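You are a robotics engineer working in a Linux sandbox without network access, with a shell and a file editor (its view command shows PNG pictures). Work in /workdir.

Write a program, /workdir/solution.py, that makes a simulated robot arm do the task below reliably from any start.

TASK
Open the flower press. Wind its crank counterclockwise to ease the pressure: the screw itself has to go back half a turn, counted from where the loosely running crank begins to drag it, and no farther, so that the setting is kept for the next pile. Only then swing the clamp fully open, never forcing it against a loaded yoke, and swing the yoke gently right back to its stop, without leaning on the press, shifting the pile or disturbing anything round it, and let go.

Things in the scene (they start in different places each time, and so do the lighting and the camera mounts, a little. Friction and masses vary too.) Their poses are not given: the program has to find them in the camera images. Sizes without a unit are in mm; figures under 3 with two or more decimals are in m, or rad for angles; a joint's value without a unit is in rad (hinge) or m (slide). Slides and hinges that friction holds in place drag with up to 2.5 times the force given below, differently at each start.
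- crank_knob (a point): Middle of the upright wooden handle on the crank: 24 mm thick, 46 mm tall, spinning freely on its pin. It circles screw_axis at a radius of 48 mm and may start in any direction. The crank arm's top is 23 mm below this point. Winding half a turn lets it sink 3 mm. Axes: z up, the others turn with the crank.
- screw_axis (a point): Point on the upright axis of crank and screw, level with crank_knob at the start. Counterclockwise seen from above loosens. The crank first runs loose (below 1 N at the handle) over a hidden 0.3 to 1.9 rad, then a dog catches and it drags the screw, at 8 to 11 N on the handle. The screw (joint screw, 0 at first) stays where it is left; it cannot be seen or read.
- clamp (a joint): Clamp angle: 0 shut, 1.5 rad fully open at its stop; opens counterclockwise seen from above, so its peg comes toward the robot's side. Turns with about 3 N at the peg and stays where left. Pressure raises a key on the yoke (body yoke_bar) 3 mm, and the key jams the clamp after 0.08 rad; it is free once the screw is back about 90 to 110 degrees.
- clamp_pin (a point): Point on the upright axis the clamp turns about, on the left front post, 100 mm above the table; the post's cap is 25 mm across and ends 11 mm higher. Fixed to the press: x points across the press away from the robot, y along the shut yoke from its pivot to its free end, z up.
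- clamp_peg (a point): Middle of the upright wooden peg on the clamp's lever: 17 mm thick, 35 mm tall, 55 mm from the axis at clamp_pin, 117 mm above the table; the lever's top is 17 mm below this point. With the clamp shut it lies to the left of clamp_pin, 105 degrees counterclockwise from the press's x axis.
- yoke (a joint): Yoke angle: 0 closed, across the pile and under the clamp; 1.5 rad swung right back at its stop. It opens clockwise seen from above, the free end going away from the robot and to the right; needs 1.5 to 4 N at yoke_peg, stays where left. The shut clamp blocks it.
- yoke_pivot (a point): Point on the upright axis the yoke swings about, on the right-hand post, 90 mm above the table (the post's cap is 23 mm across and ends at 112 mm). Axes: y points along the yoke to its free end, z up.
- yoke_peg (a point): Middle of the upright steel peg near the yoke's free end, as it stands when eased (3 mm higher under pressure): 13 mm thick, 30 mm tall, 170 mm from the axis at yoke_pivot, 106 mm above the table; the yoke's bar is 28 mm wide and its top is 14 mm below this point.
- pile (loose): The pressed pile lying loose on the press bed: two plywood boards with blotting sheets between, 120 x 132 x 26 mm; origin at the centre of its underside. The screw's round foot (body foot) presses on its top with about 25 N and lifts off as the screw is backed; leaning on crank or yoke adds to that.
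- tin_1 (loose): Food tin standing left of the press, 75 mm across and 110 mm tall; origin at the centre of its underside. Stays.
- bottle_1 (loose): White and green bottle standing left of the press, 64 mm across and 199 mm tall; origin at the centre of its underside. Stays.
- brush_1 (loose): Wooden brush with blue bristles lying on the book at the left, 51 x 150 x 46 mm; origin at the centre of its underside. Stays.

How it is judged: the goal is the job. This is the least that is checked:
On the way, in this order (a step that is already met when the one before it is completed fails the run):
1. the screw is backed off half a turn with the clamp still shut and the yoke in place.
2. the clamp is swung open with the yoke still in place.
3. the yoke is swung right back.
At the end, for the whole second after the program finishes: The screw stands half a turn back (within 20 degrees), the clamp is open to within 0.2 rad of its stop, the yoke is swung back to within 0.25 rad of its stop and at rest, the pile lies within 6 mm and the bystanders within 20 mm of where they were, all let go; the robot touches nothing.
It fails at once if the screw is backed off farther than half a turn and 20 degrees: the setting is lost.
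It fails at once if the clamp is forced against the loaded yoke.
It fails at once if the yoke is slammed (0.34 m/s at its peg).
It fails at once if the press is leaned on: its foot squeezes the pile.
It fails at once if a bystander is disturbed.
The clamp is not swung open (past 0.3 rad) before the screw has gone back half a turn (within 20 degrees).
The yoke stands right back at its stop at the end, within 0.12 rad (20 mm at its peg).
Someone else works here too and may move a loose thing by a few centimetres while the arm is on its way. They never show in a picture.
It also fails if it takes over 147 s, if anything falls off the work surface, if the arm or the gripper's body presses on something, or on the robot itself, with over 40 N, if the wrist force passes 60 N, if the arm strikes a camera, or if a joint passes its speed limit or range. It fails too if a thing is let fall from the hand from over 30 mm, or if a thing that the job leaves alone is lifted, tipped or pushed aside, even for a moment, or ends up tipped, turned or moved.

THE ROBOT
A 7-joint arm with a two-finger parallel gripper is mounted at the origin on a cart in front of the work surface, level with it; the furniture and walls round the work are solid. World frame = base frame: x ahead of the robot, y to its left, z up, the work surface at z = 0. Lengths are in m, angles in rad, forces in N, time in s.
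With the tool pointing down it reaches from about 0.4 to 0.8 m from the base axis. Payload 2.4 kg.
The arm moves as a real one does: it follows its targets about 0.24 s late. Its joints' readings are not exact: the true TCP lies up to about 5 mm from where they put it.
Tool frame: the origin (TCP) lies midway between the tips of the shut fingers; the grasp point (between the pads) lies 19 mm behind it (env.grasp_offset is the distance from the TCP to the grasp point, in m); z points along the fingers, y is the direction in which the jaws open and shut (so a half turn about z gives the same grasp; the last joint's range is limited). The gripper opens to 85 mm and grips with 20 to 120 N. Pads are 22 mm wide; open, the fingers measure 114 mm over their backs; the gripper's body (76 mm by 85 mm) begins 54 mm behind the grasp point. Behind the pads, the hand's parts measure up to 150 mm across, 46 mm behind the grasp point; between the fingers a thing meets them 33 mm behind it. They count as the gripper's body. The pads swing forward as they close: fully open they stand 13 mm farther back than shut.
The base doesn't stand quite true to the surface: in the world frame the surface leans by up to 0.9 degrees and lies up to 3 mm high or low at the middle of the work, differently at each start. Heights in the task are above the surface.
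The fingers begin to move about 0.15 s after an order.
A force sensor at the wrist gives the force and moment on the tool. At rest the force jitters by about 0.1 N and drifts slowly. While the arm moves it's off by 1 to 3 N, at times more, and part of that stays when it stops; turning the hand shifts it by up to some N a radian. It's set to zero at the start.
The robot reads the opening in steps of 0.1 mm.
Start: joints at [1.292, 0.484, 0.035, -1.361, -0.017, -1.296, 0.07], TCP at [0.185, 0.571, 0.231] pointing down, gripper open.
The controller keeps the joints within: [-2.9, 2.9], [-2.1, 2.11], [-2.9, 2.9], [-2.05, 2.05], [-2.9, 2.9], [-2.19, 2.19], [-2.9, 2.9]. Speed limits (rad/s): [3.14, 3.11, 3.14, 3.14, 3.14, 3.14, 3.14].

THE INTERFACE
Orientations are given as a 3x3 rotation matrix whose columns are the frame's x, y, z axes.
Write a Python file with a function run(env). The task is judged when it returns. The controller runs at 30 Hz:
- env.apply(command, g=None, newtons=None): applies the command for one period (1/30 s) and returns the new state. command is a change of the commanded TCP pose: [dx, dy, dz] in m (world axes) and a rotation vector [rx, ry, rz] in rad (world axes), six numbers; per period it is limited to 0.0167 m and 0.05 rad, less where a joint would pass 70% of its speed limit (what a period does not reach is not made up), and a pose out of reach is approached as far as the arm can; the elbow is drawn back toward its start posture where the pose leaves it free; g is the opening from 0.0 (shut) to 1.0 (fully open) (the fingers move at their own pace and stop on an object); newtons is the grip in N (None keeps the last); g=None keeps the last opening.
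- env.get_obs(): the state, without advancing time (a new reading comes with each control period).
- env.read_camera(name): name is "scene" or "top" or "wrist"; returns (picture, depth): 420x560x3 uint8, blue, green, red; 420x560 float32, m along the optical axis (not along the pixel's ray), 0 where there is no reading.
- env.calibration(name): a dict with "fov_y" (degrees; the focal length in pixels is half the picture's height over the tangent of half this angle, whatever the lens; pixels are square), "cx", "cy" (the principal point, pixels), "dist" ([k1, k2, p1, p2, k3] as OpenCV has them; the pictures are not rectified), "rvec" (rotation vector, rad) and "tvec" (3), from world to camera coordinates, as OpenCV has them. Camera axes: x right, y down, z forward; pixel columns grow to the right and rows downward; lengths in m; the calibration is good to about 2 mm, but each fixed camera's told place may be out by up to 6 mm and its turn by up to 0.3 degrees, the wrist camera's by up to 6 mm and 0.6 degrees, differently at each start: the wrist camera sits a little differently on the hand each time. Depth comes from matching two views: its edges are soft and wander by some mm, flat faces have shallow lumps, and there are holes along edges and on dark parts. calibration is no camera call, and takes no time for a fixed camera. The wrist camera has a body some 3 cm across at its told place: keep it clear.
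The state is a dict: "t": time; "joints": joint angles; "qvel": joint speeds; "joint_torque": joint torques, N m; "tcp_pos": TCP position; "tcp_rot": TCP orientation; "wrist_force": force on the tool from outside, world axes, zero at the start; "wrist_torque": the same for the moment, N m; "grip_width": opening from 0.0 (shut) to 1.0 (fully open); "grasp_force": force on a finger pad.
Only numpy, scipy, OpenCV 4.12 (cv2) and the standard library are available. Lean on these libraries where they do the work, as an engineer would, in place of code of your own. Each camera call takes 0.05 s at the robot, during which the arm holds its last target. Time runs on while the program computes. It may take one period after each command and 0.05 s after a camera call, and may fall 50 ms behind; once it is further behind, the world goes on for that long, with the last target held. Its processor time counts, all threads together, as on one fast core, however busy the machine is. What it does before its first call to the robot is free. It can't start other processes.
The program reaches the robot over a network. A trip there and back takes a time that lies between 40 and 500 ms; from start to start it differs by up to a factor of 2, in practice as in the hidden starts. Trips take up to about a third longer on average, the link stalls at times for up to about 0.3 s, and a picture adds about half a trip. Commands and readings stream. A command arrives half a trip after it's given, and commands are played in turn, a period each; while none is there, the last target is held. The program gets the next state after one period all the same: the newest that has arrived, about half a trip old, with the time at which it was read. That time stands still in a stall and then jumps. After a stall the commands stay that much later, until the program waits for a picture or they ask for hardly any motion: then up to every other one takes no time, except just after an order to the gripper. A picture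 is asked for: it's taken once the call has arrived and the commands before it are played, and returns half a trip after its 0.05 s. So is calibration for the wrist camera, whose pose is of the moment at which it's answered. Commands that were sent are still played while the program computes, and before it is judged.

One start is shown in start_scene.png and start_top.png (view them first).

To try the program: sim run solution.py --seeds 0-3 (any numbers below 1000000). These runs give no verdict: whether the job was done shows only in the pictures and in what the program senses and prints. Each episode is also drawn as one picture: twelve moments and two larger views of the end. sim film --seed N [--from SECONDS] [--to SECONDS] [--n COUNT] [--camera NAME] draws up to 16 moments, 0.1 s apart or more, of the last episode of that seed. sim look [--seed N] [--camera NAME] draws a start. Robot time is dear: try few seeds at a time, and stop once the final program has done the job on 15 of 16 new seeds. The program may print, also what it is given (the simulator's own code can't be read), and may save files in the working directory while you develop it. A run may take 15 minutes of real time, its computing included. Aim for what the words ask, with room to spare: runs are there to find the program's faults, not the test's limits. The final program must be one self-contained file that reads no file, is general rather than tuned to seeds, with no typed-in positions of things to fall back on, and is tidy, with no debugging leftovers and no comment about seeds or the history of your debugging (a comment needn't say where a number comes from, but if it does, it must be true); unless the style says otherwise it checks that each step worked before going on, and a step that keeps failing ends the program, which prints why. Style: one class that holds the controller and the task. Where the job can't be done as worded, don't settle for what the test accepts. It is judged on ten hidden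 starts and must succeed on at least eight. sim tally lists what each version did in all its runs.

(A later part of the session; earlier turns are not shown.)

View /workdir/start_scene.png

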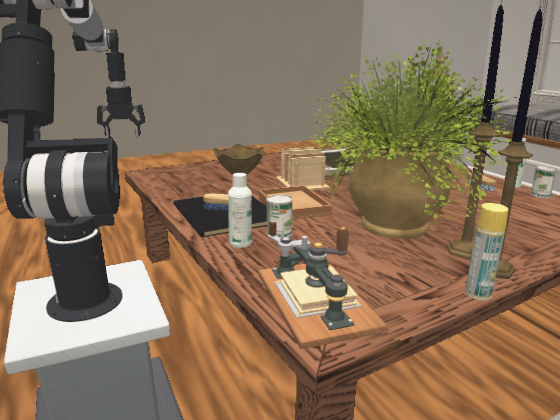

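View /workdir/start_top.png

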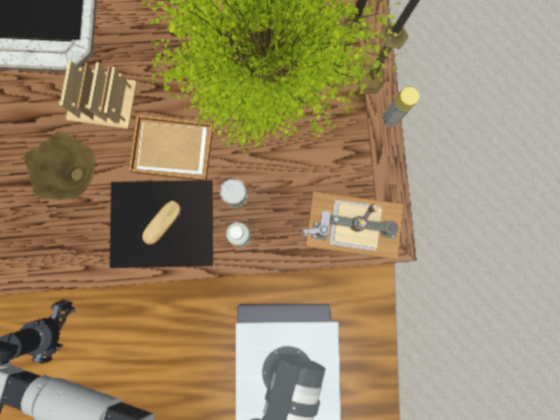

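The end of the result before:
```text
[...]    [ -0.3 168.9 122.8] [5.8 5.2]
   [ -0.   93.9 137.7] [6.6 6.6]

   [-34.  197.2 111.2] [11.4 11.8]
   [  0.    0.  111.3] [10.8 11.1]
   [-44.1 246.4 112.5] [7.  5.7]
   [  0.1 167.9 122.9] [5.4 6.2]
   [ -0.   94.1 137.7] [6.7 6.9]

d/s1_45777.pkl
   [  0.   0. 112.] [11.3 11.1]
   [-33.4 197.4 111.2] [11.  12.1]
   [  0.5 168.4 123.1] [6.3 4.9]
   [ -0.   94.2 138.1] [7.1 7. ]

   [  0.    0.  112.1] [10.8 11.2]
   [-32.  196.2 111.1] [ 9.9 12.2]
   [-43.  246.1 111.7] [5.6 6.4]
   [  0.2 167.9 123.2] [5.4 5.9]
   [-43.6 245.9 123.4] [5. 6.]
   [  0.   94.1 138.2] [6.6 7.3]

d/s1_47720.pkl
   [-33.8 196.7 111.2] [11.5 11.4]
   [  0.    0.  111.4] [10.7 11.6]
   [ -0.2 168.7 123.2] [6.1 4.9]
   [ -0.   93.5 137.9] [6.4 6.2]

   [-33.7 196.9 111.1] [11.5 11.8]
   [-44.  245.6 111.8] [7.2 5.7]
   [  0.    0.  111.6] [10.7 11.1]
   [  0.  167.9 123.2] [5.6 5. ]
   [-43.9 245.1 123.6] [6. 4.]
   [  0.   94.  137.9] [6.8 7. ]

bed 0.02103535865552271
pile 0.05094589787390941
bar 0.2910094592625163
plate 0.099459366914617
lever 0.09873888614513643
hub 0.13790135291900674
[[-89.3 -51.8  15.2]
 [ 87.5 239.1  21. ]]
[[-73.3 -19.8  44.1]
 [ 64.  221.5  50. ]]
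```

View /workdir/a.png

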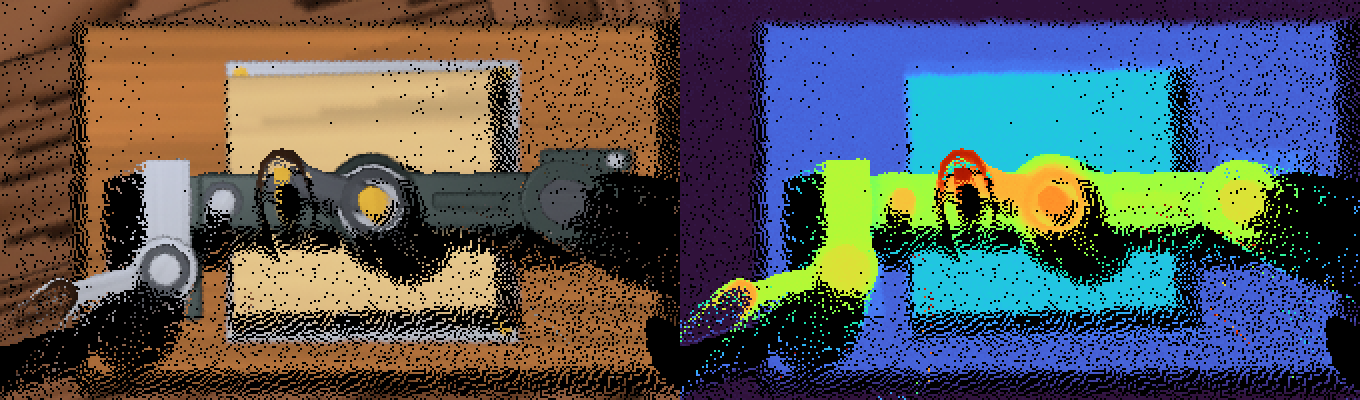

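```bash
cd /workdir; cat > solution.py <<'E'
"""Open the flower press: ease the screw half a turn, open the clamp, swing the yoke back.

The press is found roughly in the top camera and exactly in three wrist views, which also
calibrate the wrist camera. The crank's handle is pinched and wound with the hand yielding
radially and vertically; the dog's catch is read from the step in the tangential force.
Clamp and yoke are pushed by their pegs, which stand loosely between the jaws, so that the
hand cannot bear down on them. Each step is checked in a wrist picture.

Press frame: origin on the table under the yoke's pivot, y along the shut yoke, z up.
Directions and hand headings are angles about z in that frame. Units: m, rad, N, s.
"""
import cv2
import numpy as np
from scipy.optimize import least_squares
from scipy.spatial.transform import Rotation

DT = 1 / 30
JAW_SPAN = 0.085

# Flat round caps of the press under pressure: centre of the top face, radius.
CAPS = {
    "pivot": (np.array([0.0, 0.0, 0.112]), 0.0115),
    "screw": (np.array([0.0, 0.095, 0.138]), 0.007),
    "yoke_peg": (np.array([0.0, 0.170, 0.124]), 0.0065),
    "clamp_pin": (np.array([-0.034, 0.198, 0.111]), 0.0125),
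}
SCREW = CAPS["screw"][0][:2]
SINK = 0.003                # by which yoke and crank settle when the screw is eased
CRANK_RADIUS = 0.048
KNOB_THICKNESS = 0.024
KNOB_CAP_HEIGHT = 0.176
KNOB_GRIP_HEIGHT = 0.142    # of the TCP
KNOB_KEEP_OUT = 1.15        # the handle stays this far round from the yoke's peg
TRAVEL_HEIGHT = 0.205       # of the TCP, above everything on the press
VIEW_HEIGHT = 0.255
TRANSIT_HEIGHT = 0.32

# Levers: axis, peg's radius about it, direction when shut, sense of opening, peg's
# thickness, TCP height at the peg, force that ends the swing, speed of the peg.
CLAMP = dict(name="clamp", axis=CAPS["clamp_pin"][0][:2], radius=0.055, shut=np.radians(105),
             sense=1, thickness=0.017, height=0.111, limit=13.0, speed=0.015)
YOKE = dict(name="yoke", axis=CAPS["pivot"][0][:2], radius=0.170, shut=np.pi / 2,
            sense=-1, thickness=0.013, height=0.103, limit=17.0, speed=0.030)
STOP = 1.5

# Bright rear ends of the two open pads, in the tool frame.
PAD_MARKS = np.array([[0.0078, -0.0459, -0.051], [0.0078, 0.0459, -0.051]])


class Failure(Exception):
    """A step did not work; the text says why."""


def unit(angle):
    return np.array([np.cos(angle), np.sin(angle)])


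def bearing(v):
    return np.arctan2(v[1], v[0])


def wrap(angle):
    return (angle + np.pi) % (2 * np.pi) - np.pi


def turn(rotvec):
    return Rotation.from_rotvec(rotvec).as_matrix()


class PressOpener:
    def __init__(self, env):
        self.env = env
        self.rays = {}
        self.obs = env.get_obs()
        self.stale = 0                                  # periods without a new reading
        self.pos = self.obs["tcp_pos"].copy()           # commanded TCP, world
        self.yaw = bearing(self.obs["tcp_rot"][:, 0])   # commanded heading, world
        self.force_zero = np.zeros(3)
        self.origin, self.axes = np.zeros(3), np.eye(3)         # the press frame
        self.eye_turn, self.eye_shift = np.eye(3), np.zeros(3)  # wrist camera correction

    # ---------------------------------------------------------------- frames

    def to_world(self, p):
        return self.origin + np.asarray(p) @ self.axes.T

    def to_press(self, p):
        return (p - self.origin) @ self.axes

    def tcp(self):
        return self.to_press(self.obs["tcp_pos"])

    def force(self):
        return (self.obs["wrist_force"] - self.force_zero) @ self.axes

    def world_yaw(self, heading):
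        return heading + bearing(self.axes[:, 0])

    # ---------------------------------------------------------------- motion

    def step(self, pos=None, yaw=None, **grip):
        """Command a world pose (by default the last one) for one period."""
        pos = self.pos if pos is None else pos
        yaw = self.yaw if yaw is None else yaw
        obs = self.env.apply(np.r_[pos - self.pos, 0, 0, yaw - self.yaw], **grip)
        self.stale = 0 if obs["t"] > self.obs["t"] else self.stale + 1
        self.obs, self.pos, self.yaw = obs, pos, yaw

    def hold(self, seconds):
        for _ in range(round(seconds / DT)):
            self.step()

    def settle(self):
        """Wait until the readings show the arm at rest."""
        self.hold(0.5)
        recent = []
        for _ in range(120):
            self.step()
            if not self.stale:
                recent.append(np.r_[self.obs["tcp_pos"], 0.05 * self.obs["tcp_rot"][:, 0]])
            if len(recent) >= 8 and np.ptp(recent[-8:], axis=0).max() < 2e-4:
                return

    def mean_force(self):
        readings = []
        for _ in range(8):
            self.step()
            readings.append(self.force())
        return np.mean(readings, axis=0)

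    def tare(self):
        self.force_zero = self.force_zero + self.axes @ self.mean_force()

    def glide(self, pos, yaw, speed, guard=None):
        """Move smoothly along a line; False if the force passed the guard on the way."""
        pos0, yaw0 = self.pos, self.yaw
        seconds = max(np.linalg.norm(pos - pos0) / speed, abs(yaw - yaw0) / 0.8, 0.4)
        for s in np.linspace(0, 1, round(seconds / DT) + 1)[1:]:
            s = s * s * (3 - 2 * s)
            self.step(pos0 + s * (pos - pos0), yaw0 + s * (yaw - yaw0))
            if guard and np.linalg.norm(self.force()) > guard:
                return False
        return True

    def move(self, point, heading, speed=0.15):
        """Go through free space to a pose in the press frame and make sure of arriving."""
        pos, yaw = self.to_world(point), self.world_yaw(heading)
        for _ in range(3):
            self.glide(pos, yaw, speed)
            self.settle()
            off = self.obs["tcp_pos"] - pos
            off_yaw = wrap(bearing(self.obs["tcp_rot"][:, 0]) - yaw)
            if np.linalg.norm(off) < 0.001 and abs(off_yaw) < 0.02:
                return
            self.pos, self.yaw = pos + off, yaw + off_yaw
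        raise Failure("the arm does not reach its target")

    def rise(self, height=TRAVEL_HEIGHT):
        x, y, z = self.to_press(self.pos)
        if z < height:
            self.glide(self.to_world([x, y, height]), self.yaw, 0.08)

    def jaws(self, width, newtons=20):
        """Order an opening and wait for the fingers; returns the opening reached."""
        self.step(g=width / JAW_SPAN, newtons=newtons)
        self.hold(0.9)
        for _ in range(12):
            before = self.obs["grip_width"]
            self.hold(0.2)
            if not self.stale and abs(self.obs["grip_width"] - before) < 0.003:
                break
        return self.obs["grip_width"] * JAW_SPAN

    def straddle(self, xy, height, top, heading, width):
        """Lower the jaws round an upright peg whose top is at `top`, feeling for a hit."""
        self.step(g=width / JAW_SPAN, newtons=20)
        self.glide(self.to_world([*xy, TRAVEL_HEIGHT]), self.world_yaw(heading), 0.15)
        self.move([*xy, top + 0.008], heading, 0.08)
        self.tare()
        clear = self.glide(self.to_world([*xy, height]), self.yaw, 0.015, guard=7.0)
        if clear:
            self.settle()
            clear = np.linalg.norm(self.force()) < 7.0
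        if not clear:
            self.rise()
            raise Failure("the fingers met something on the way down")
        self.tare()

    # ---------------------------------------------------------------- seeing

    def capture(self, name):
        """Picture, world point of each pixel (NaN without depth) and the camera's place."""
        picture, depth = self.env.read_camera(name)
        cal = self.env.calibration(name)
        if name not in self.rays:
            rows, cols = depth.shape
            f = rows / 2 / np.tan(np.radians(cal["fov_y"]) / 2)
            matrix = np.array([[f, 0, cal["cx"]], [0, f, cal["cy"]], [0, 0, 1]])
            pixels = np.dstack(np.meshgrid(np.arange(cols), np.arange(rows))).astype(np.float32)
            xy = cv2.undistortPoints(pixels.reshape(-1, 1, 2), matrix, np.asarray(cal["dist"]))
            self.rays[name] = np.dstack([xy.reshape(rows, cols, 2), np.ones_like(depth)])
        rot = turn(np.ravel(cal["rvec"]))
        eye = -np.ravel(cal["tvec"]) @ rot
        points = self.rays[name] * np.where(depth > 0, depth, np.nan)[..., None] @ rot + eye
        return picture, points, eye

    def look(self, xy, heading):
        """A wrist view centred on xy; points are in the tool frame and in the press frame."""
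        self.step(g=1.0)
        self.rise()
        hand = xy - 0.010 * unit(heading) + 0.018 * unit(heading - np.pi / 2)
        self.move([*hand, VIEW_HEIGHT], heading, 0.2)
        picture, points, _ = self.capture("wrist")
        view = dict(picture=picture, pos=self.obs["tcp_pos"], rot=self.obs["tcp_rot"])
        view["tool"] = (points - view["pos"]) @ view["rot"]
        self.level(view)
        return view

    def level(self, view):
        """Add press-frame points to a view, with heights taken from the table it shows."""
        points = self.to_press(view["pos"] + (view["tool"] @ self.eye_turn.T + self.eye_shift)
                               @ view["rot"].T)
        sample = points[::5, ::5].reshape(-1, 3)
        off_bed = (np.abs(sample[:, :2] - SCREW) > [0.105, 0.160]).any(axis=1)
        design = np.c_[sample[:, :2], np.ones(len(sample))]
        plane = np.zeros(3)
        for band in (0.025, 0.008, 0.003, 0.002):
            table = off_bed & (np.abs(sample[:, 2] - design @ plane) < band)
            if table.sum() < 100:
                raise Failure("the table is not seen round the press")
            plane = np.linalg.lstsq(design[table], sample[table, 2], rcond=None)[0]
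        points[..., 2] -= points[..., :2] @ plane[:2] + plane[2]
        view["press"] = points
        table = view["tool"][::5, ::5].reshape(-1, 3)[table]
        view["table"] = table[::len(table) // 60]

    @staticmethod
    def blobs(mask, least):
        count, labels, stats, _ = cv2.connectedComponentsWithStats(mask.astype(np.uint8))
        return [labels == i for i in range(1, count) if stats[i, cv2.CC_STAT_AREA] >= least]

    def find_cap(self, view, centre, radius, reach=0.025):
        """Pixels of the whole round top face nearest to a point, or None."""
        points = view["press"]
        mask = ((np.abs(points[..., 2] - centre[2]) < 0.0025)
                & (np.linalg.norm(points[..., :2] - centre[:2], axis=2) < reach + radius))
        mask = cv2.morphologyEx(mask.astype(np.uint8), cv2.MORPH_OPEN, np.ones((2, 2), np.uint8))
        found = []
        for blob in self.blobs(mask, 40):
            xy = points[blob][:, :2]
            xy = xy[np.isfinite(xy[:, 0])]
            semi_axes = 2 * np.sqrt(np.linalg.eigvalsh(np.cov(xy.T)))
            if np.abs(semi_axes - radius).max() < 0.002:
                found.append((np.linalg.norm(xy.mean(axis=0) - centre[:2]), blob))
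        return min(found, key=lambda f: f[0])[1] if found else None

    def find_knob(self, view):
        """Direction of the crank, from the brass cap on its handle, or None."""
        points = view["press"]
        hue, saturation, value = cv2.split(cv2.cvtColor(view["picture"], cv2.COLOR_BGR2HSV))
        brass = (hue > 14) & (hue < 36) & (saturation > 100) & (value > 100)
        high = np.abs(points[..., 2] - KNOB_CAP_HEIGHT) < 0.012
        for blob in sorted(self.blobs(brass & high, 25), key=np.sum, reverse=True):
            arm = points[blob][:, :2].mean(axis=0) - SCREW
            if abs(np.linalg.norm(arm) - CRANK_RADIUS) < 0.005:
                return bearing(arm)
        return None

    @staticmethod
    def find_pad_marks(view):
        """Pairs of (seen, true) places of the pads' bright ends in the tool frame."""
        brightness = view["picture"].min(axis=2)
        pairs = []
        for mark in PAD_MARKS:
            near = (np.abs(view["tool"] - mark) < 0.011).all(axis=2)
            if near.sum() > 200:
                bright = near & (brightness > 0.85 * np.percentile(brightness[near], 99.5))
                pairs.append((np.median(view["tool"][bright], axis=0), mark))
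        return pairs

    def find_press(self):
        """Rough press frame: match the press's height profile in the top camera's depth."""
        cell, half = 0.005, 36
        points = self.capture("top")[1].reshape(-1, 3)
        points = points[np.isfinite(points[:, 2])]
        bins = [np.arange(0.1, 1.0, cell), np.arange(-0.8, 0.8, cell)]
        count = np.histogram2d(*points[:, :2].T, bins)[0]
        total = np.histogram2d(*points[:, :2].T, bins, weights=points[:, 2].clip(0, 0.12))[0]
        heights = cv2.blur(total, (2, 2), anchor=(0, 0)) / (
            cv2.blur(count, (2, 2), anchor=(0, 0)) + 1e-6)
        grid = np.dstack(np.meshgrid(*[np.arange(-half, half + 1) * cell] * 2, indexing="ij"))
        boxes = [((0, 0), (0.088, 0.142), 0.021),           # bed, about the screw
                 ((0, 0), (0.060, 0.066), 0.050),           # pile
                 ((0, 0), (0.015, 0.115), 0.097),           # yoke
                 ((0, 0), (0.018, 0.018), 0.120),           # crank's hub
                 ((-0.018, 0.103), (0.033, 0.011), 0.100),  # clamp
                 ((-0.041, 0.135), (0.009, 0.028), 0.100)]  # clamp's lever
        matches = []
        for yaw in np.radians(np.arange(-60, 61, 3)):
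            local = grid @ turn([0, 0, yaw])[:2, :2]
            template = np.zeros(grid.shape[:2], np.float32)
            for centre, size, height in boxes:
                template[(np.abs(local - centre) < size).all(axis=2)] = height
            score = cv2.matchTemplate(heights.astype(np.float32), template, cv2.TM_CCOEFF_NORMED)
            _, best, _, (col, row) = cv2.minMaxLoc(score)
            matches.append((best, yaw, bins[0][row + half + 1], bins[1][col + half + 1]))
        best, yaw, x, y = max(matches)
        if best < 0.65:
            raise Failure("the press is not found in the top picture")
        self.axes = turn([0, 0, yaw])
        self.origin = np.array([x, y, 0]) - self.axes @ [*SCREW, 0]

    def survey(self):
        """Fit press frame and wrist camera mount to three views; returns the crank's direction."""
        self.glide(np.r_[self.pos[:2], TRANSIT_HEIGHT], self.yaw, 0.15)
        above = self.to_world([*SCREW, 0])
        self.glide(np.r_[above[:2], TRANSIT_HEIGHT], self.world_yaw(np.pi / 2), 0.25)
        views, caps, seen = [], [], set()
        for heading in (np.pi / 2, 0, -np.pi / 2):
            view = self.look(SCREW + [0, 0.01], heading)
            views.append(view)
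            for name, (centre, radius) in CAPS.items():
                blob = self.find_cap(view, centre, radius)
                if blob is not None:
                    caps.append((view, np.nanmean(view["tool"][blob], axis=0), centre))
                    seen.add(name)
        pads = [pair for view in views for pair in self.find_pad_marks(view)]
        if len(seen) < 3 or len(caps) < 5 or not pads:
            raise Failure("too little of the press or the fingers is seen from the wrist")
        rough_axes, rough_origin = self.axes, self.origin

        def adopt(x):
            self.eye_turn, self.eye_shift = turn(x[0:3]), x[3:6]
            self.axes, self.origin = turn(x[6:9]) @ rough_axes, rough_origin + x[9:12]

        def misfit(x):
            adopt(x)

            def placed(view, p):
                return self.to_press(view["pos"] + (p @ self.eye_turn.T + self.eye_shift)
                                     @ view["rot"].T)
            return 1000 * np.concatenate(
                [placed(view, p) - centre for view, p, centre in caps]
                + [self.eye_turn @ p + self.eye_shift - mark for p, mark in pads]
                + [0.3 * placed(view, view["table"])[:, 2] for view in views]
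                + [0.1 * x[0:3]])

        fit = least_squares(misfit, np.zeros(12), loss="soft_l1", x_scale=0.01)
        adopt(fit.x)
        errors = np.linalg.norm(fit.fun[:3 * len(caps)].reshape(-1, 3), axis=1)
        if np.median(errors) > 2.5:
            raise Failure("the wrist views do not fit the shape of the press")
        for view in views:
            self.level(view)
        directions = [d for d in map(self.find_knob, views) if d is not None]
        if not directions:
            raise Failure("the crank's handle is not seen")
        return bearing(sum(unit(d) for d in directions))

    def crank_direction(self):
        for heading in (-np.pi / 2, 0):
            direction = self.find_knob(self.look(SCREW, heading))
            if direction is not None:
                return direction
        raise Failure("the crank's handle is not seen")

    def clamp_angle(self):
        """From the clamp's lever, the only thing at its height on that side of the post."""
        points = self.look(CLAMP["axis"], -np.pi / 2)["press"].reshape(-1, 3)
        arm = points[np.abs(points[:, 2] - 0.100) < 0.004, :2] - CLAMP["axis"]
        arm = arm[np.abs(np.linalg.norm(arm, axis=1) - 0.033) < 0.012]
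        angles = wrap(bearing(arm.T) - CLAMP["shut"])
        angles = angles[(angles > -0.35) & (angles < STOP + 0.35)]
        if len(angles) < 60:
            raise Failure("the clamp's lever is not seen")
        # The locking plate trails the lever and enters this sector as the clamp opens.
        return np.median(angles[angles > np.percentile(angles, 95) - 0.6])

    def yoke_angle(self, expected):
        """From the cap of the screw, which the yoke carries."""
        xy = SCREW[1] * unit(YOKE["shut"] - expected)
        centre, radius = CAPS["screw"]
        view = self.look(xy, -np.pi / 2 - expected / 2)
        for sunk in (SINK, 0):
            blob = self.find_cap(view, np.r_[xy, centre[2] - sunk], radius, reach=0.15)
            if blob is not None:
                return wrap(YOKE["shut"] - bearing(np.nanmean(view["press"][blob], axis=0)))
        raise Failure("the screw's cap is not seen on the yoke")

    # ---------------------------------------------------------------- the crank

    def grip_knob(self, direction):
        self.straddle(SCREW + CRANK_RADIUS * unit(direction), KNOB_GRIP_HEIGHT,
                      KNOB_CAP_HEIGHT, -np.pi / 2, KNOB_THICKNESS + 0.018)
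        if abs(self.jaws(0, newtons=30) - KNOB_THICKNESS) > 0.004:
            raise Failure("the jaws did not close on the crank's handle")

    def wind(self, direction, sense, goal):
        """Carry the gripped handle round from `direction`, yielding radially and vertically.

        goal(trace) gives the direction to stop at; the trace, which is also returned, lists
        the handle's measured direction and the force against its motion.
        """
        hub = self.to_press(self.pos) - [*(CRANK_RADIUS * unit(direction)), 0]
        measured, rate, rest, trace = direction, 0.0, 0, []
        while rest < 30:
            if not self.stale:
                measured += wrap(bearing((self.tcp() - hub)[:2]) - measured)
                force, outward = self.force(), unit(measured)
                trace.append((measured, -sense * force[:2] @ unit(measured + np.pi / 2)))
                if np.linalg.norm(force) > 35:
                    raise Failure("the crank is too hard to turn")
                give = np.r_[(force[:2] @ outward) * outward, force[2] + 1.0]
                hub = hub + np.clip(give * 1e-4, -0.002, 0.002) * DT
            left = sense * (goal(trace) - direction) if trace else 0.0
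            rate = min(rate + 0.4 * DT, 0.22, np.sqrt(0.6 * max(left, 0)))
            if self.stale < 4:
                direction += sense * min(rate * DT, max(left, 0))
            rest = rest + 1 if left < 1e-3 else 0
            self.step(self.to_world(hub + [*(CRANK_RADIUS * unit(direction)), 0]))
        return np.array(trace)

    @staticmethod
    def find_catch(trace):
        """Direction at which the drag steps up and stays up, or None."""
        angle, drag = np.array(trace).T
        split = np.arange(5, len(drag) - 15)
        if not len(split):
            return None
        sums = np.cumsum(drag)
        before = sums[split - 1] / split
        after = (sums[-1] - sums[split - 1]) / (len(drag) - split)
        best = np.argmax((after - before) * np.sqrt(split * (len(drag) - split)))
        return angle[split[best]] if after[best] - before[best] > 4.5 else None

    def ease_screw(self, start):
        """Wind half a turn past the dog's catch and leave the handle clear of the yoke's peg."""
        catch = None

        def half_turn_past_catch(trace):
            nonlocal catch
            if catch is None or trace[-1][0] < catch + 1.0:
                catch = self.find_catch(trace)
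            if catch is not None:
                return catch + np.pi
            if trace[-1][0] > start + 2.4:
                raise Failure("the crank's dog was not felt to catch")
            return start + 2.8

        self.grip_knob(start)
        end = self.wind(start, 1, half_turn_past_catch)[-1, 0]
        if abs(self.obs["grip_width"] * JAW_SPAN - KNOB_THICKNESS) > 0.004:
            raise Failure("the crank's handle slipped from the jaws")
        self.jaws(KNOB_THICKNESS + 0.018)
        end += wrap(self.crank_direction() - end)
        print(f"crank: loose for {catch - start:.2f} rad, "
              f"then {np.degrees(end - catch):.0f} degrees under drag")
        if abs(end - catch - np.pi) > np.radians(15):
            raise Failure("the crank does not stand half a turn past the catch")
        return end

    # ---------------------------------------------------------------- clamp and yoke

    def swing(self, lever, angle):
        """Push a lever by its peg from `angle` to its stop."""
        radius, sense = lever["radius"], lever["sense"]
        play = 0.006        # between the peg and either pad

        def direction(a):
            return lever["shut"] + sense * a

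        def heading(a):     # camera toward the lever's axis
            return direction(a) - np.pi if sense > 0 else direction(0.15 + 0.8 * a) - np.pi

        def carry(a):
            xy = lever["axis"] + radius * unit(direction(a))
            self.step(self.to_world([*xy, lever["height"]]), self.world_yaw(heading(a)))

        def resistance():
            outward = bearing(self.tcp()[:2] - lever["axis"])
            return -sense * self.force()[:2] @ unit(outward + np.pi / 2)

        self.straddle(lever["axis"] + radius * unit(direction(angle)), lever["height"],
                      lever["height"] + 0.024, heading(angle), lever["thickness"] + 2 * play)
        start, speed, drags = angle, 0.0, []
        near_stop = STOP + (play - 0.005) / radius
        while angle < near_stop:
            feeling = (angle - start) * radius < play + 0.010
            speed = min(speed + 0.03 * DT, 0.004 if feeling else lever["speed"],
                        0.002 + np.sqrt(0.03 * (near_stop - angle) * radius))
            if self.stale < 4:
                angle += speed * DT / radius
            carry(angle)
            drags.append(resistance())
            if np.mean(drags[-3:]) > lever["limit"] or np.linalg.norm(self.force()) > 25:
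                break
        else:
            drag = np.median(drags[-40:])
            while angle < near_stop + 0.011 / radius and np.mean(drags[-4:]) < drag + 3.0:
                if self.stale < 4:
                    angle += 0.0015 * DT / radius
                carry(angle)
                drags.append(resistance())
        for back in np.linspace(0, play / radius, 15):
            carry(angle - back)
        self.settle()
        self.rise()

    def open_lever(self, lever, measure, tolerance):
        angle = 0.0
        for _ in range(2):
            self.swing(lever, angle)
            angle = measure()
            print(f"{lever['name']}: seen at {angle:.2f} rad")
            if angle > STOP - tolerance:
                return
            if angle < 0.2:
                break
        raise Failure(f"the {lever['name']} does not open to its stop")

    # ---------------------------------------------------------------- the job

    def run(self):
        try:
            self.find_press()
            self.ease_screw(self.survey())
            self.open_lever(CLAMP, self.clamp_angle, 0.12)
            self.open_lever(YOKE, lambda: self.yoke_angle(STOP), 0.07)
            print("done: the press is open")
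        except Failure as failure:
            print(f"stopped: {failure}")
            self.jaws(0.045)
            self.rise()
        self.settle()


def run(env):
    PressOpener(env).run()
E
cat > dev.py <<'E'
exec(open('solution.py').read())
import pickle,time
class Dev(PressOpener):
    def __init__(s,env):
        s.log=[];s.views=[];s.tag='';s.ev=[]
        super().__init__(env)
    def step(s,*a,**k):
        super().step(*a,**k)
        s.log.append((s.tag,s.obs['t'],s.to_press(s.pos),s.tcp(),s.force(),s.obs['grip_width'],s.obs['grasp_force'],s.obs['joints'],s.stale))
    def capture(s,n):
        r=super().capture(n);s.views.append((n,r,s.obs));return r
def tagged(n):
    def f(s,*a,**k):
        old=s.tag;s.tag=n+':'+str(len(s.ev));s.ev.append(n);t=s.obs['t']
        try:
            r=getattr(PressOpener,n)(s,*a,**k)
            if n=='survey': print('frame',s.origin.round(4),Rotation.from_matrix(s.axes).as_rotvec().round(4),'eye',Rotation.from_matrix(s.eye_turn).as_rotvec().round(4),s.eye_shift.round(4),'crank',np.degrees(r).round())
            if n=='find_press': print('rough',s.origin.round(4),bearing(s.axes[:,0]).round(3))
            return r
        finally:
            F=np.array([l[4] for l in s.log if l[0]==s.tag])
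            if len(F) and n in('wind','swing','straddle','grip_knob'): print(' ',n,'t %.0f-%.0f'%(t,s.obs['t']),'Fxy max %.1f'%np.hypot(F[:,0],F[:,1]).max(),'Fz %.1f..%.1f'%(F[:,2].min(),F[:,2].max()))
            s.tag=old
    setattr(Dev,n,f)
for n in['find_press','survey','wind','swing','straddle','grip_knob']: tagged(n)
def run(env):
    d=Dev(env)
    try: d.run()
    finally:
        fn='d/r_%d.pkl'%int(d.origin[0]*1e5);print(fn)
        pickle.dump(dict(log=d.log,views=d.views,origin=d.origin,axes=d.axes,eye=(d.eye_turn,d.eye_shift)),open(fn,'wb'))
E
cat > off.py <<'E'
# offline perception check on the saved views
import pickle,glob,time,numpy as np,solution as S
from solution import *
np.set_printoptions(precision=2,suppress=True,linewidth=170)
class Env:
    def __init__(s,D): s.D=D;s.k=None
    def get_obs(s): return s.D['obs'] if 'obs' in s.D else s.D['w'][0][2]
    def read_camera(s,n): return s.D[n][0] if n!='wrist' else s.D['w'][s.k][0]
    def calibration(s,n): return s.D[n][1] if n!='wrist' else s.D['w'][s.k][1]
class O(PressOpener):
    def step(s,*a,**k):pass
    def rise(s,*a):pass
    def move(s,p,h,v=0):
        s.env.k={1:2,0:0,-1:3}[round(h/1.57)];s.obs=s.env.D['w'][s.env.k][2]
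ls=S.least_squares
def ls2(*a,**k):
    t=time.time();r=ls(*a,**k);print('fit',time.time()-t,r.x*1000);print(r.fun[:54].reshape(-1,3).T);return r
S.least_squares=ls2
for f in sorted(glob.glob('d/s[01]*')):
    D=pickle.load(open(f,'rb'));o=O(Env(D));t=time.time();o.find_press();print(f,time.time()-t,o.origin*1000,bearing(o.axes[:,0]))
    if 'w' in D:
        t=time.time();print(np.degrees(o.survey()),o.origin*1000,bearing(o.axes[:,0]),time.time()-t);print('clamp',o.clamp_angle(),'yoke',o.yoke_angle(0))
E
python3 off.py
```

```text
d/s0_1799218722513.pkl 0.4056375026702881 [ 484.75 -252.92    0.  ] 0.20943951023931953
d/s0_1799218722640.pkl 0.3389451503753662 [ 449.97 -314.87    0.  ] 0.05235987755982989
d/s0_1799218723077.pkl 0.31281590461730957 [ 460.25 -302.92    0.  ] -0.20943951023931953
d/s0_1799218723670.pkl 0.28174614906311035 [ 445.14 -303.83    0.  ] -0.15707963267948966
d/s1_45704.pkl 0.43792057037353516 [ 445.14 -303.83    0.  ] -0.15707963267948966
fit 0.08663392066955566 [  5.27   4.37  -4.87   3.12  -1.35  -0.93   5.07   5.64 -18.31 -12.8    0.25  -6.76]
[[ 0.62  0.28 -0.15  0.27 -0.54 -0.25 -0.23 -0.41  0.04 -0.02  0.42  0.69  0.4   0.96  0.31  0.79  0.3   0.26]
 [ 0.37 -0.21 -0.75  0.12  0.42 -0.43 -0.26 -0.45  0.31  0.24  0.56 -0.13 -0.1  -0.14 -0.05 -0.16 -0.12 -0.3 ]
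 [-0.54 -0.14 -0.73  0.61 -0.   -0.1  -0.97  0.14  0.36 -0.93  0.15 -0.02 -0.02 -0.22  0.11  0.02  0.13  0.3 ]]
10.114118375847042 [ 432.34 -303.58   -6.76] -0.1753807925962724 1.116912841796875
clamp -0.010919306890212033 yoke 0.0008877140150467255
d/s1_45777.pkl 0.33883094787597656 [ 484.75 -252.92    0.  ] 0.20943951023931953
fit 0.06182408332824707 [ -1.44   6.44  -1.53   0.96   3.57   0.7   -6.1   20.47  -4.49  -3.77 -11.26  -2.74]
[[ 0.11  0.37  0.25  0.31 -0.11 -0.46 -0.34 -0.43  0.31  0.14 -0.18  0.68  0.57  0.83  0.56  0.65  0.59 -0.32]
 [-0.12 -0.41 -0.57 -0.01  0.53 -0.12 -0.8   0.    0.86 -0.11  1.08 -0.29 -0.24 -0.28 -0.36 -0.21 -0.35  0.34]
 [-0.55 -0.13 -0.91  0.5   0.28 -0.03 -1.01  0.13  0.31 -0.89  0.18 -0.09  0.11 -0.09  0.04  0.05 -0.02  0.48]]
-9.68541523545789 [ 480.98 -264.18   -2.74] 0.2049271325012115 1.0029511451721191
clamp -0.019521092808690188 yoke 0.0034542953360698903
d/s1_47720.pkl 0.323946475982666 [ 460.25 -302.92    0.  ] -0.20943951023931953
fit 0.09188628196716309 [ -7.75   6.38  -3.61   1.64  -2.23   1.54   3.22   8.36   6.35 -11.74  -1.98  -2.3 ]
[[ 0.42  0.32 -0.08  0.36 -0.36 -0.27 -0.13  0.19 -0.38 -0.06  0.86  0.38  0.64  0.32  0.69  0.43 -0.04  0.01]
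 [-0.25 -0.08 -0.98  0.1   0.79 -0.63 -0.13  0.88 -0.38  0.9  -0.05 -0.12 -0.13 -0.15 -0.18 -0.03 -0.05  0.29]
 [-0.75 -0.45 -0.99  0.32 -0.43 -0.07  0.09  0.13 -0.8   0.05 -0.2   0.02 -0.04  0.21 -0.12  0.12  0.21 -0.03]]
73.28814030835963 [ 448.51 -304.9    -2.3 ] -0.20307994105575672 0.9844388961791992
clamp -0.019580017902746327 yoke 0.0019380377315032504
```

```bash
cd /workdir; sed -i 's/\[0.0078, /[0.0086, /g' solution.py; sim run dev.py --seeds 0
```

```text
seed 0: ran (110.93 s, 0.42 s of it while the program computed)
  peaks (forces smoothed over 0.04 s; joint_speed as a share of its limit): {'wrist_N': 16.34, 'joint_speed': 0.37}
  printed:
    rough [ 0.4602 -0.3029  0.    ] -0.209
    frame [ 0.4487 -0.3049 -0.0022] [ 0.0021  0.0083 -0.2026] eye [-0.008   0.0059 -0.0024] [ 0.0024 -0.0024  0.0015] crank 73.0
      straddle t 14-22 Fxy max 2.3 Fz -1.5..1.9
      grip_knob t 14-23 Fxy max 0.9 Fz -0.2..2.6
      wind t 23-41 Fxy max 11.5 Fz -12.5..3.0
    crank: loose for 0.41 rad, then 174 degrees under drag
      straddle t 45-53 Fxy max 2.0 Fz -2.6..1.7
      swing t 45-70 Fxy max 12.5 Fz -5.8..1.3
    clamp: seen at 1.50 rad
      straddle t 74-82 Fxy max 1.7 Fz -1.2..1.5
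      swing t 74-105 Fxy max 8.6 Fz -3.6..2.0
    yoke: seen at 1.51 rad
    done: the press is open
    d/r_44867.pkl
seed 0 drawn, picture: /workdir/pics/film_8_0.png
1 run
```

```bash
cd /workdir; cat > pl.py <<'E'
import sys,pickle,numpy as np,cv2
def panel(x,ys,title,w=760,h=260):
    im=np.full((h,w,3),255,np.uint8);lo=min(np.min(y) for y in ys.values());hi=max(np.max(y) for y in ys.values())+1e-6
    X=lambda v:(40+(v-x.min())/np.ptp(x)*(w-50));Y=lambda v:h-20-(v-lo)/(hi-lo)*(h-40)
    st=10**np.floor(np.log10((hi-lo)/2));st*=2 if (hi-lo)/st>10 else 1
    for v in np.arange(np.ceil(lo/st)*st,hi,st):
        cv2.line(im,(40,int(Y(v))),(w,int(Y(v))),(220,)*3);cv2.putText(im,'%.3g'%round(v,6),(0,int(Y(v))),0,.35,(0,0,0))
    for v in np.linspace(x.min(),x.max(),9): cv2.putText(im,'%.2f'%v,(int(X(v))-15,h-4),0,.35,(0,0,0))
    for i,((n,y),c) in enumerate(zip(ys.items(),[(0,0,220),(0,150,0),(220,0,0),(0,0,0)])):
        cv2.polylines(im,[np.c_[X(x),Y(y)].astype(np.int32)],False,c);cv2.putText(im,n,(200+i*100,12),0,.45,c)
    cv2.putText(im,title,(45,12),0,.45,(0,0,0));return im
rows=[]
for fn in sys.argv[1:]:
  D=pickle.load(open(fn,'rb'));L=D['log'];tags=list(dict.fromkeys(l[0] for l in L));ns=0
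  for tg in tags:
    if not tg.startswith(('wind','swing')):continue
    l=[a for a in L if a[0]==tg];t=np.array([a[1] for a in l]);C=np.array([a[2] for a in l]);P=np.array([a[3] for a in l]);F=np.array([a[4] for a in l])
    if tg[0]=='w':c=np.array([0,.095])
    else: c=np.array([-.034,.198]) if np.hypot(*(P[0,:2]-[-.034,.198]))<.06 and P[0,0]<-.03 else np.zeros(2)
    d=P[:,:2]-c;a=np.unwrap(np.arctan2(d[:,1],d[:,0]));u=np.c_[np.cos(a),np.sin(a)]
    dc=C[:,:2]-c;R=np.median(np.hypot(*d.T))
    k=P[:,2]<P[0,2]+.006
    rows.append(np.hstack([panel(t[k],{'tang':(-F[:,0]*u[:,1]+F[:,1]*u[:,0])[k],'rad':(F[:,:2]*u).sum(1)[k],'z':F[k,2],'ang*3':3*(a-a[0])[k]},tg),
      panel(t[k],{'r':1e3*(np.hypot(*d.T)-R)[k],'rcmd':1e3*(np.hypot(*dc.T)-R)[k],'z':1e3*(P[:,2]-P[0,2])[k].clip(-9,2),'zcmd':1e3*(C[:,2]-P[0,2])[k].clip(-9,2)},'R %.1f'%(R*1e3))]))
cv2.imwrite('a.png',np.vstack(rows))
E
python3 pl.py d/r_44867.pkl
```

View /workdir/a.png

View /workdir/pics/film_8_0.png

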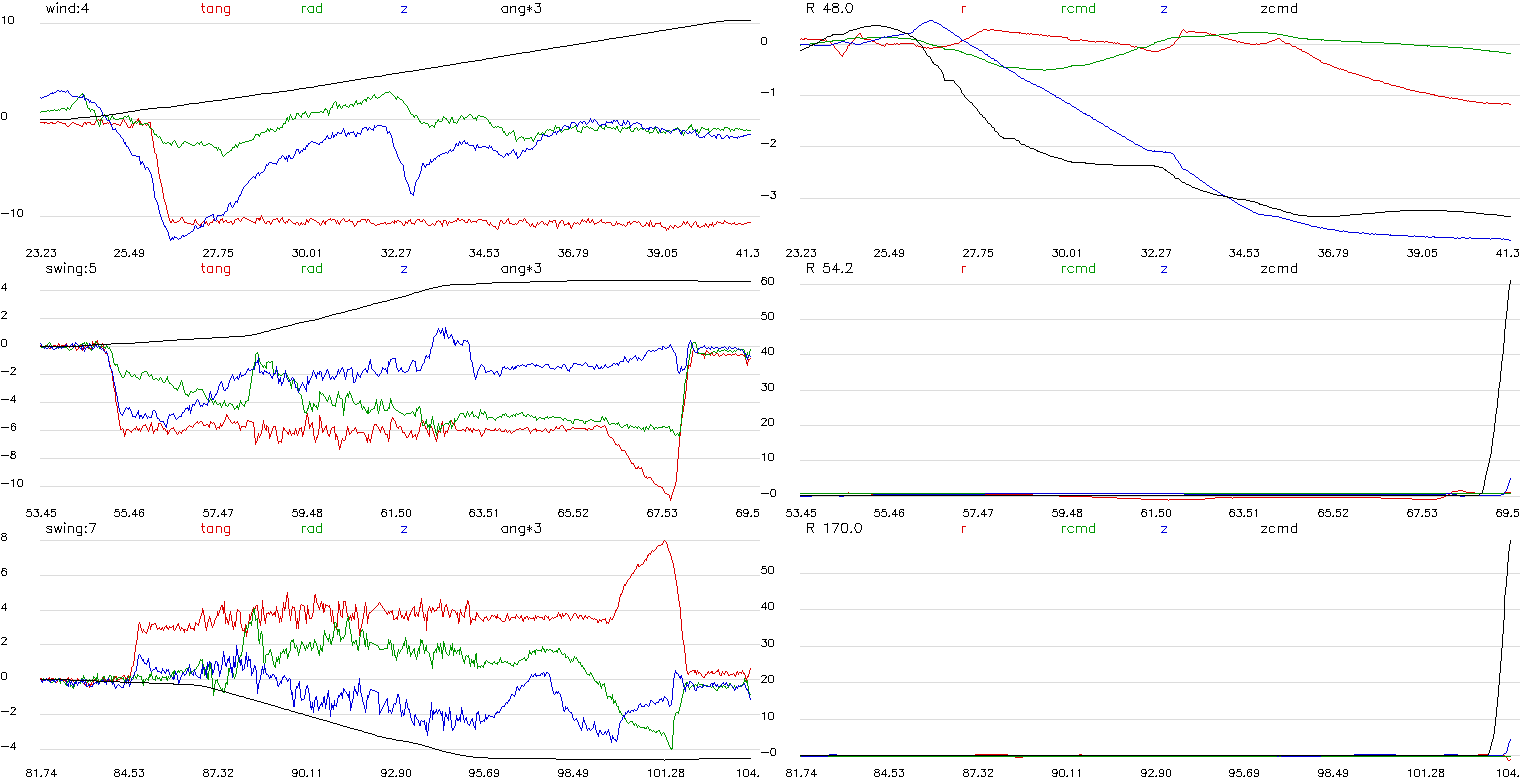

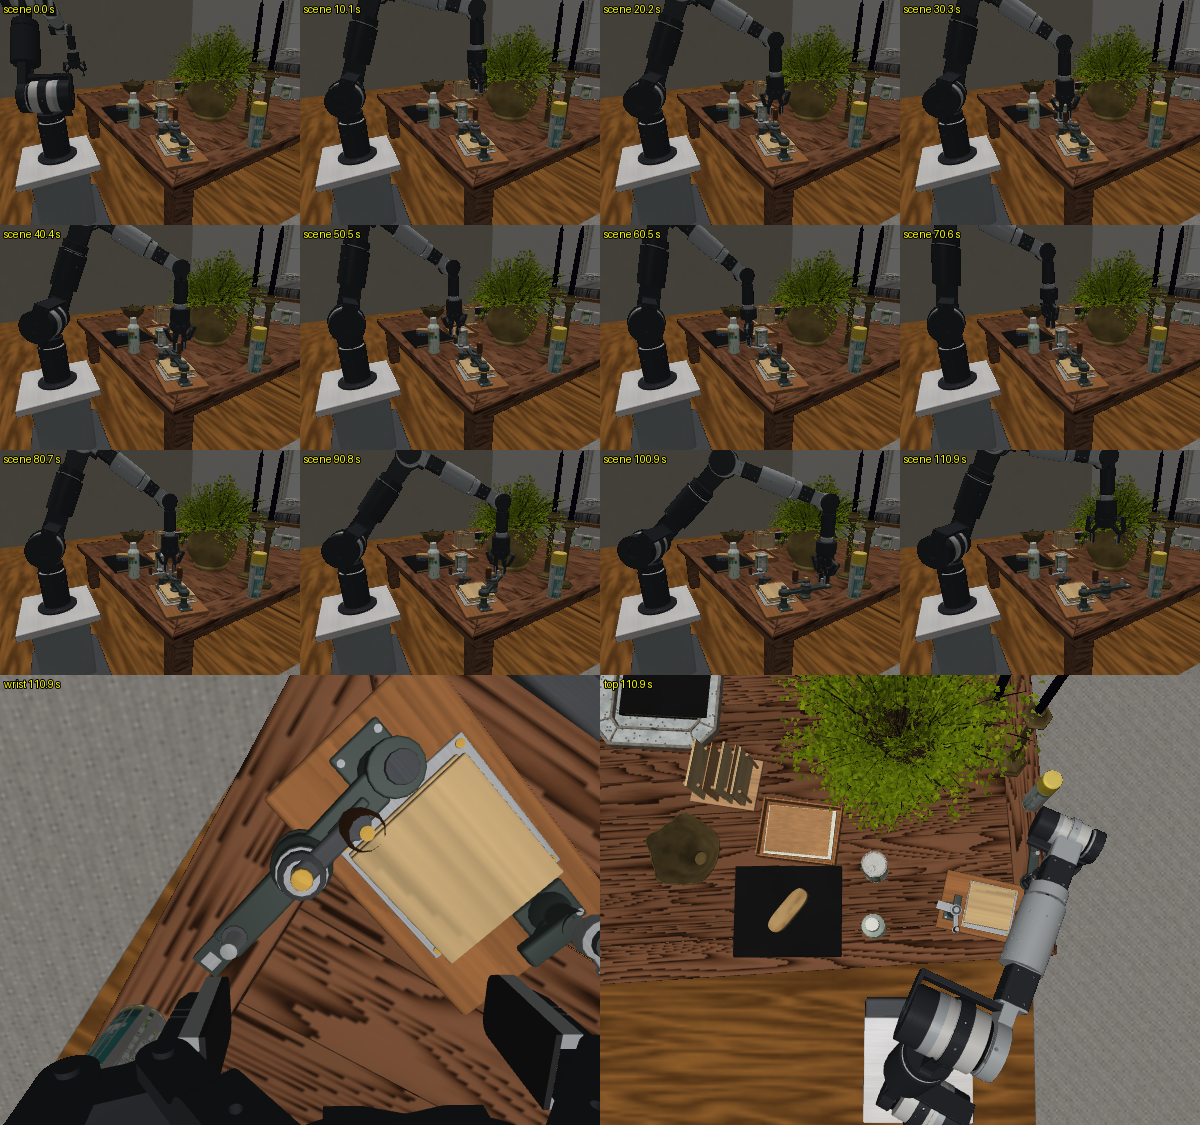

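```bash
cd /workdir; cat > an.py <<'E'
import sys,pickle,numpy as np,cv2
np.set_printoptions(precision=2,suppress=True,linewidth=170)
for fn in sys.argv[1:]:
    D=pickle.load(open(fn,'rb'));L=D['log'];J=np.array([l[7] for l in L]);print(fn,J.min(0),J.max(0),'stale',max(l[8] for l in L))
    l=[a for a in L if a[0].startswith('wind')];C=np.array([a[2] for a in l]);P=np.array([a[3] for a in l]);F=np.array([a[4] for a in l])
    a=np.unwrap(np.arctan2(P[:,1]-.095,P[:,0]));c=np.unwrap(np.arctan2(C[:,1]-.095,C[:,0]));d=F[:,0]*np.sin(a)-F[:,1]*np.cos(a)
    i=np.argmax(d>5);print(np.degrees(a[i-10:i+12]-a[i]),d[i-10:i+12],np.degrees([a[-1]-a[i],c[-1]-a[i]]),sep='\n')
    out=[]
    for k in (2,-1):
        n,(img,Pw,eye),o=D['views'][k]
        T=(Pw-o['tcp_pos'])@o['tcp_rot']@D['eye'][0].T+D['eye'][1];Q=(T@o['tcp_rot'].T+o['tcp_pos']-D['origin'])@D['axes']
        m=np.abs(Q[...,2]-.051)<.002;im=np.zeros((400,400),np.uint8);q=Q[m];q=q[(np.abs(q[:,:2]-[0,.095])<.099).all(1)]
        im[(200-q[:,0]*2000).astype(int),(200-(q[:,1]-.095)*2000).astype(int)]=255;out.append(cv2.dilate(im,np.ones((3,3))))
    cv2.imwrite('b.png',np.dstack([out[0]*0,out[0],out[1]]))
E
python3 an.py d/r_44867.pkl
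```

View /workdir/b.png

```text
d/r_44867.pkl [-0.53  0.   -0.5  -2.03 -0.07 -1.49 -1.81] [ 1.29  0.82  0.13 -1.02  0.14 -0.84  2.74] stale 7
[-2.68 -2.28 -1.85 -1.45 -1.03 -0.82 -0.7  -0.49 -0.32 -0.14  0.    0.22  0.38  0.51  0.68  0.84  0.88  1.05  1.2   1.54  1.81  1.99]
[ 0.49  0.61  0.25  0.3   0.29  1.44  2.45  3.45  3.65  4.56  5.31  5.88  6.72  7.16  7.91  8.47  8.62  9.03  9.66 10.65 10.64 10.38]
[173.82 180.61]
```

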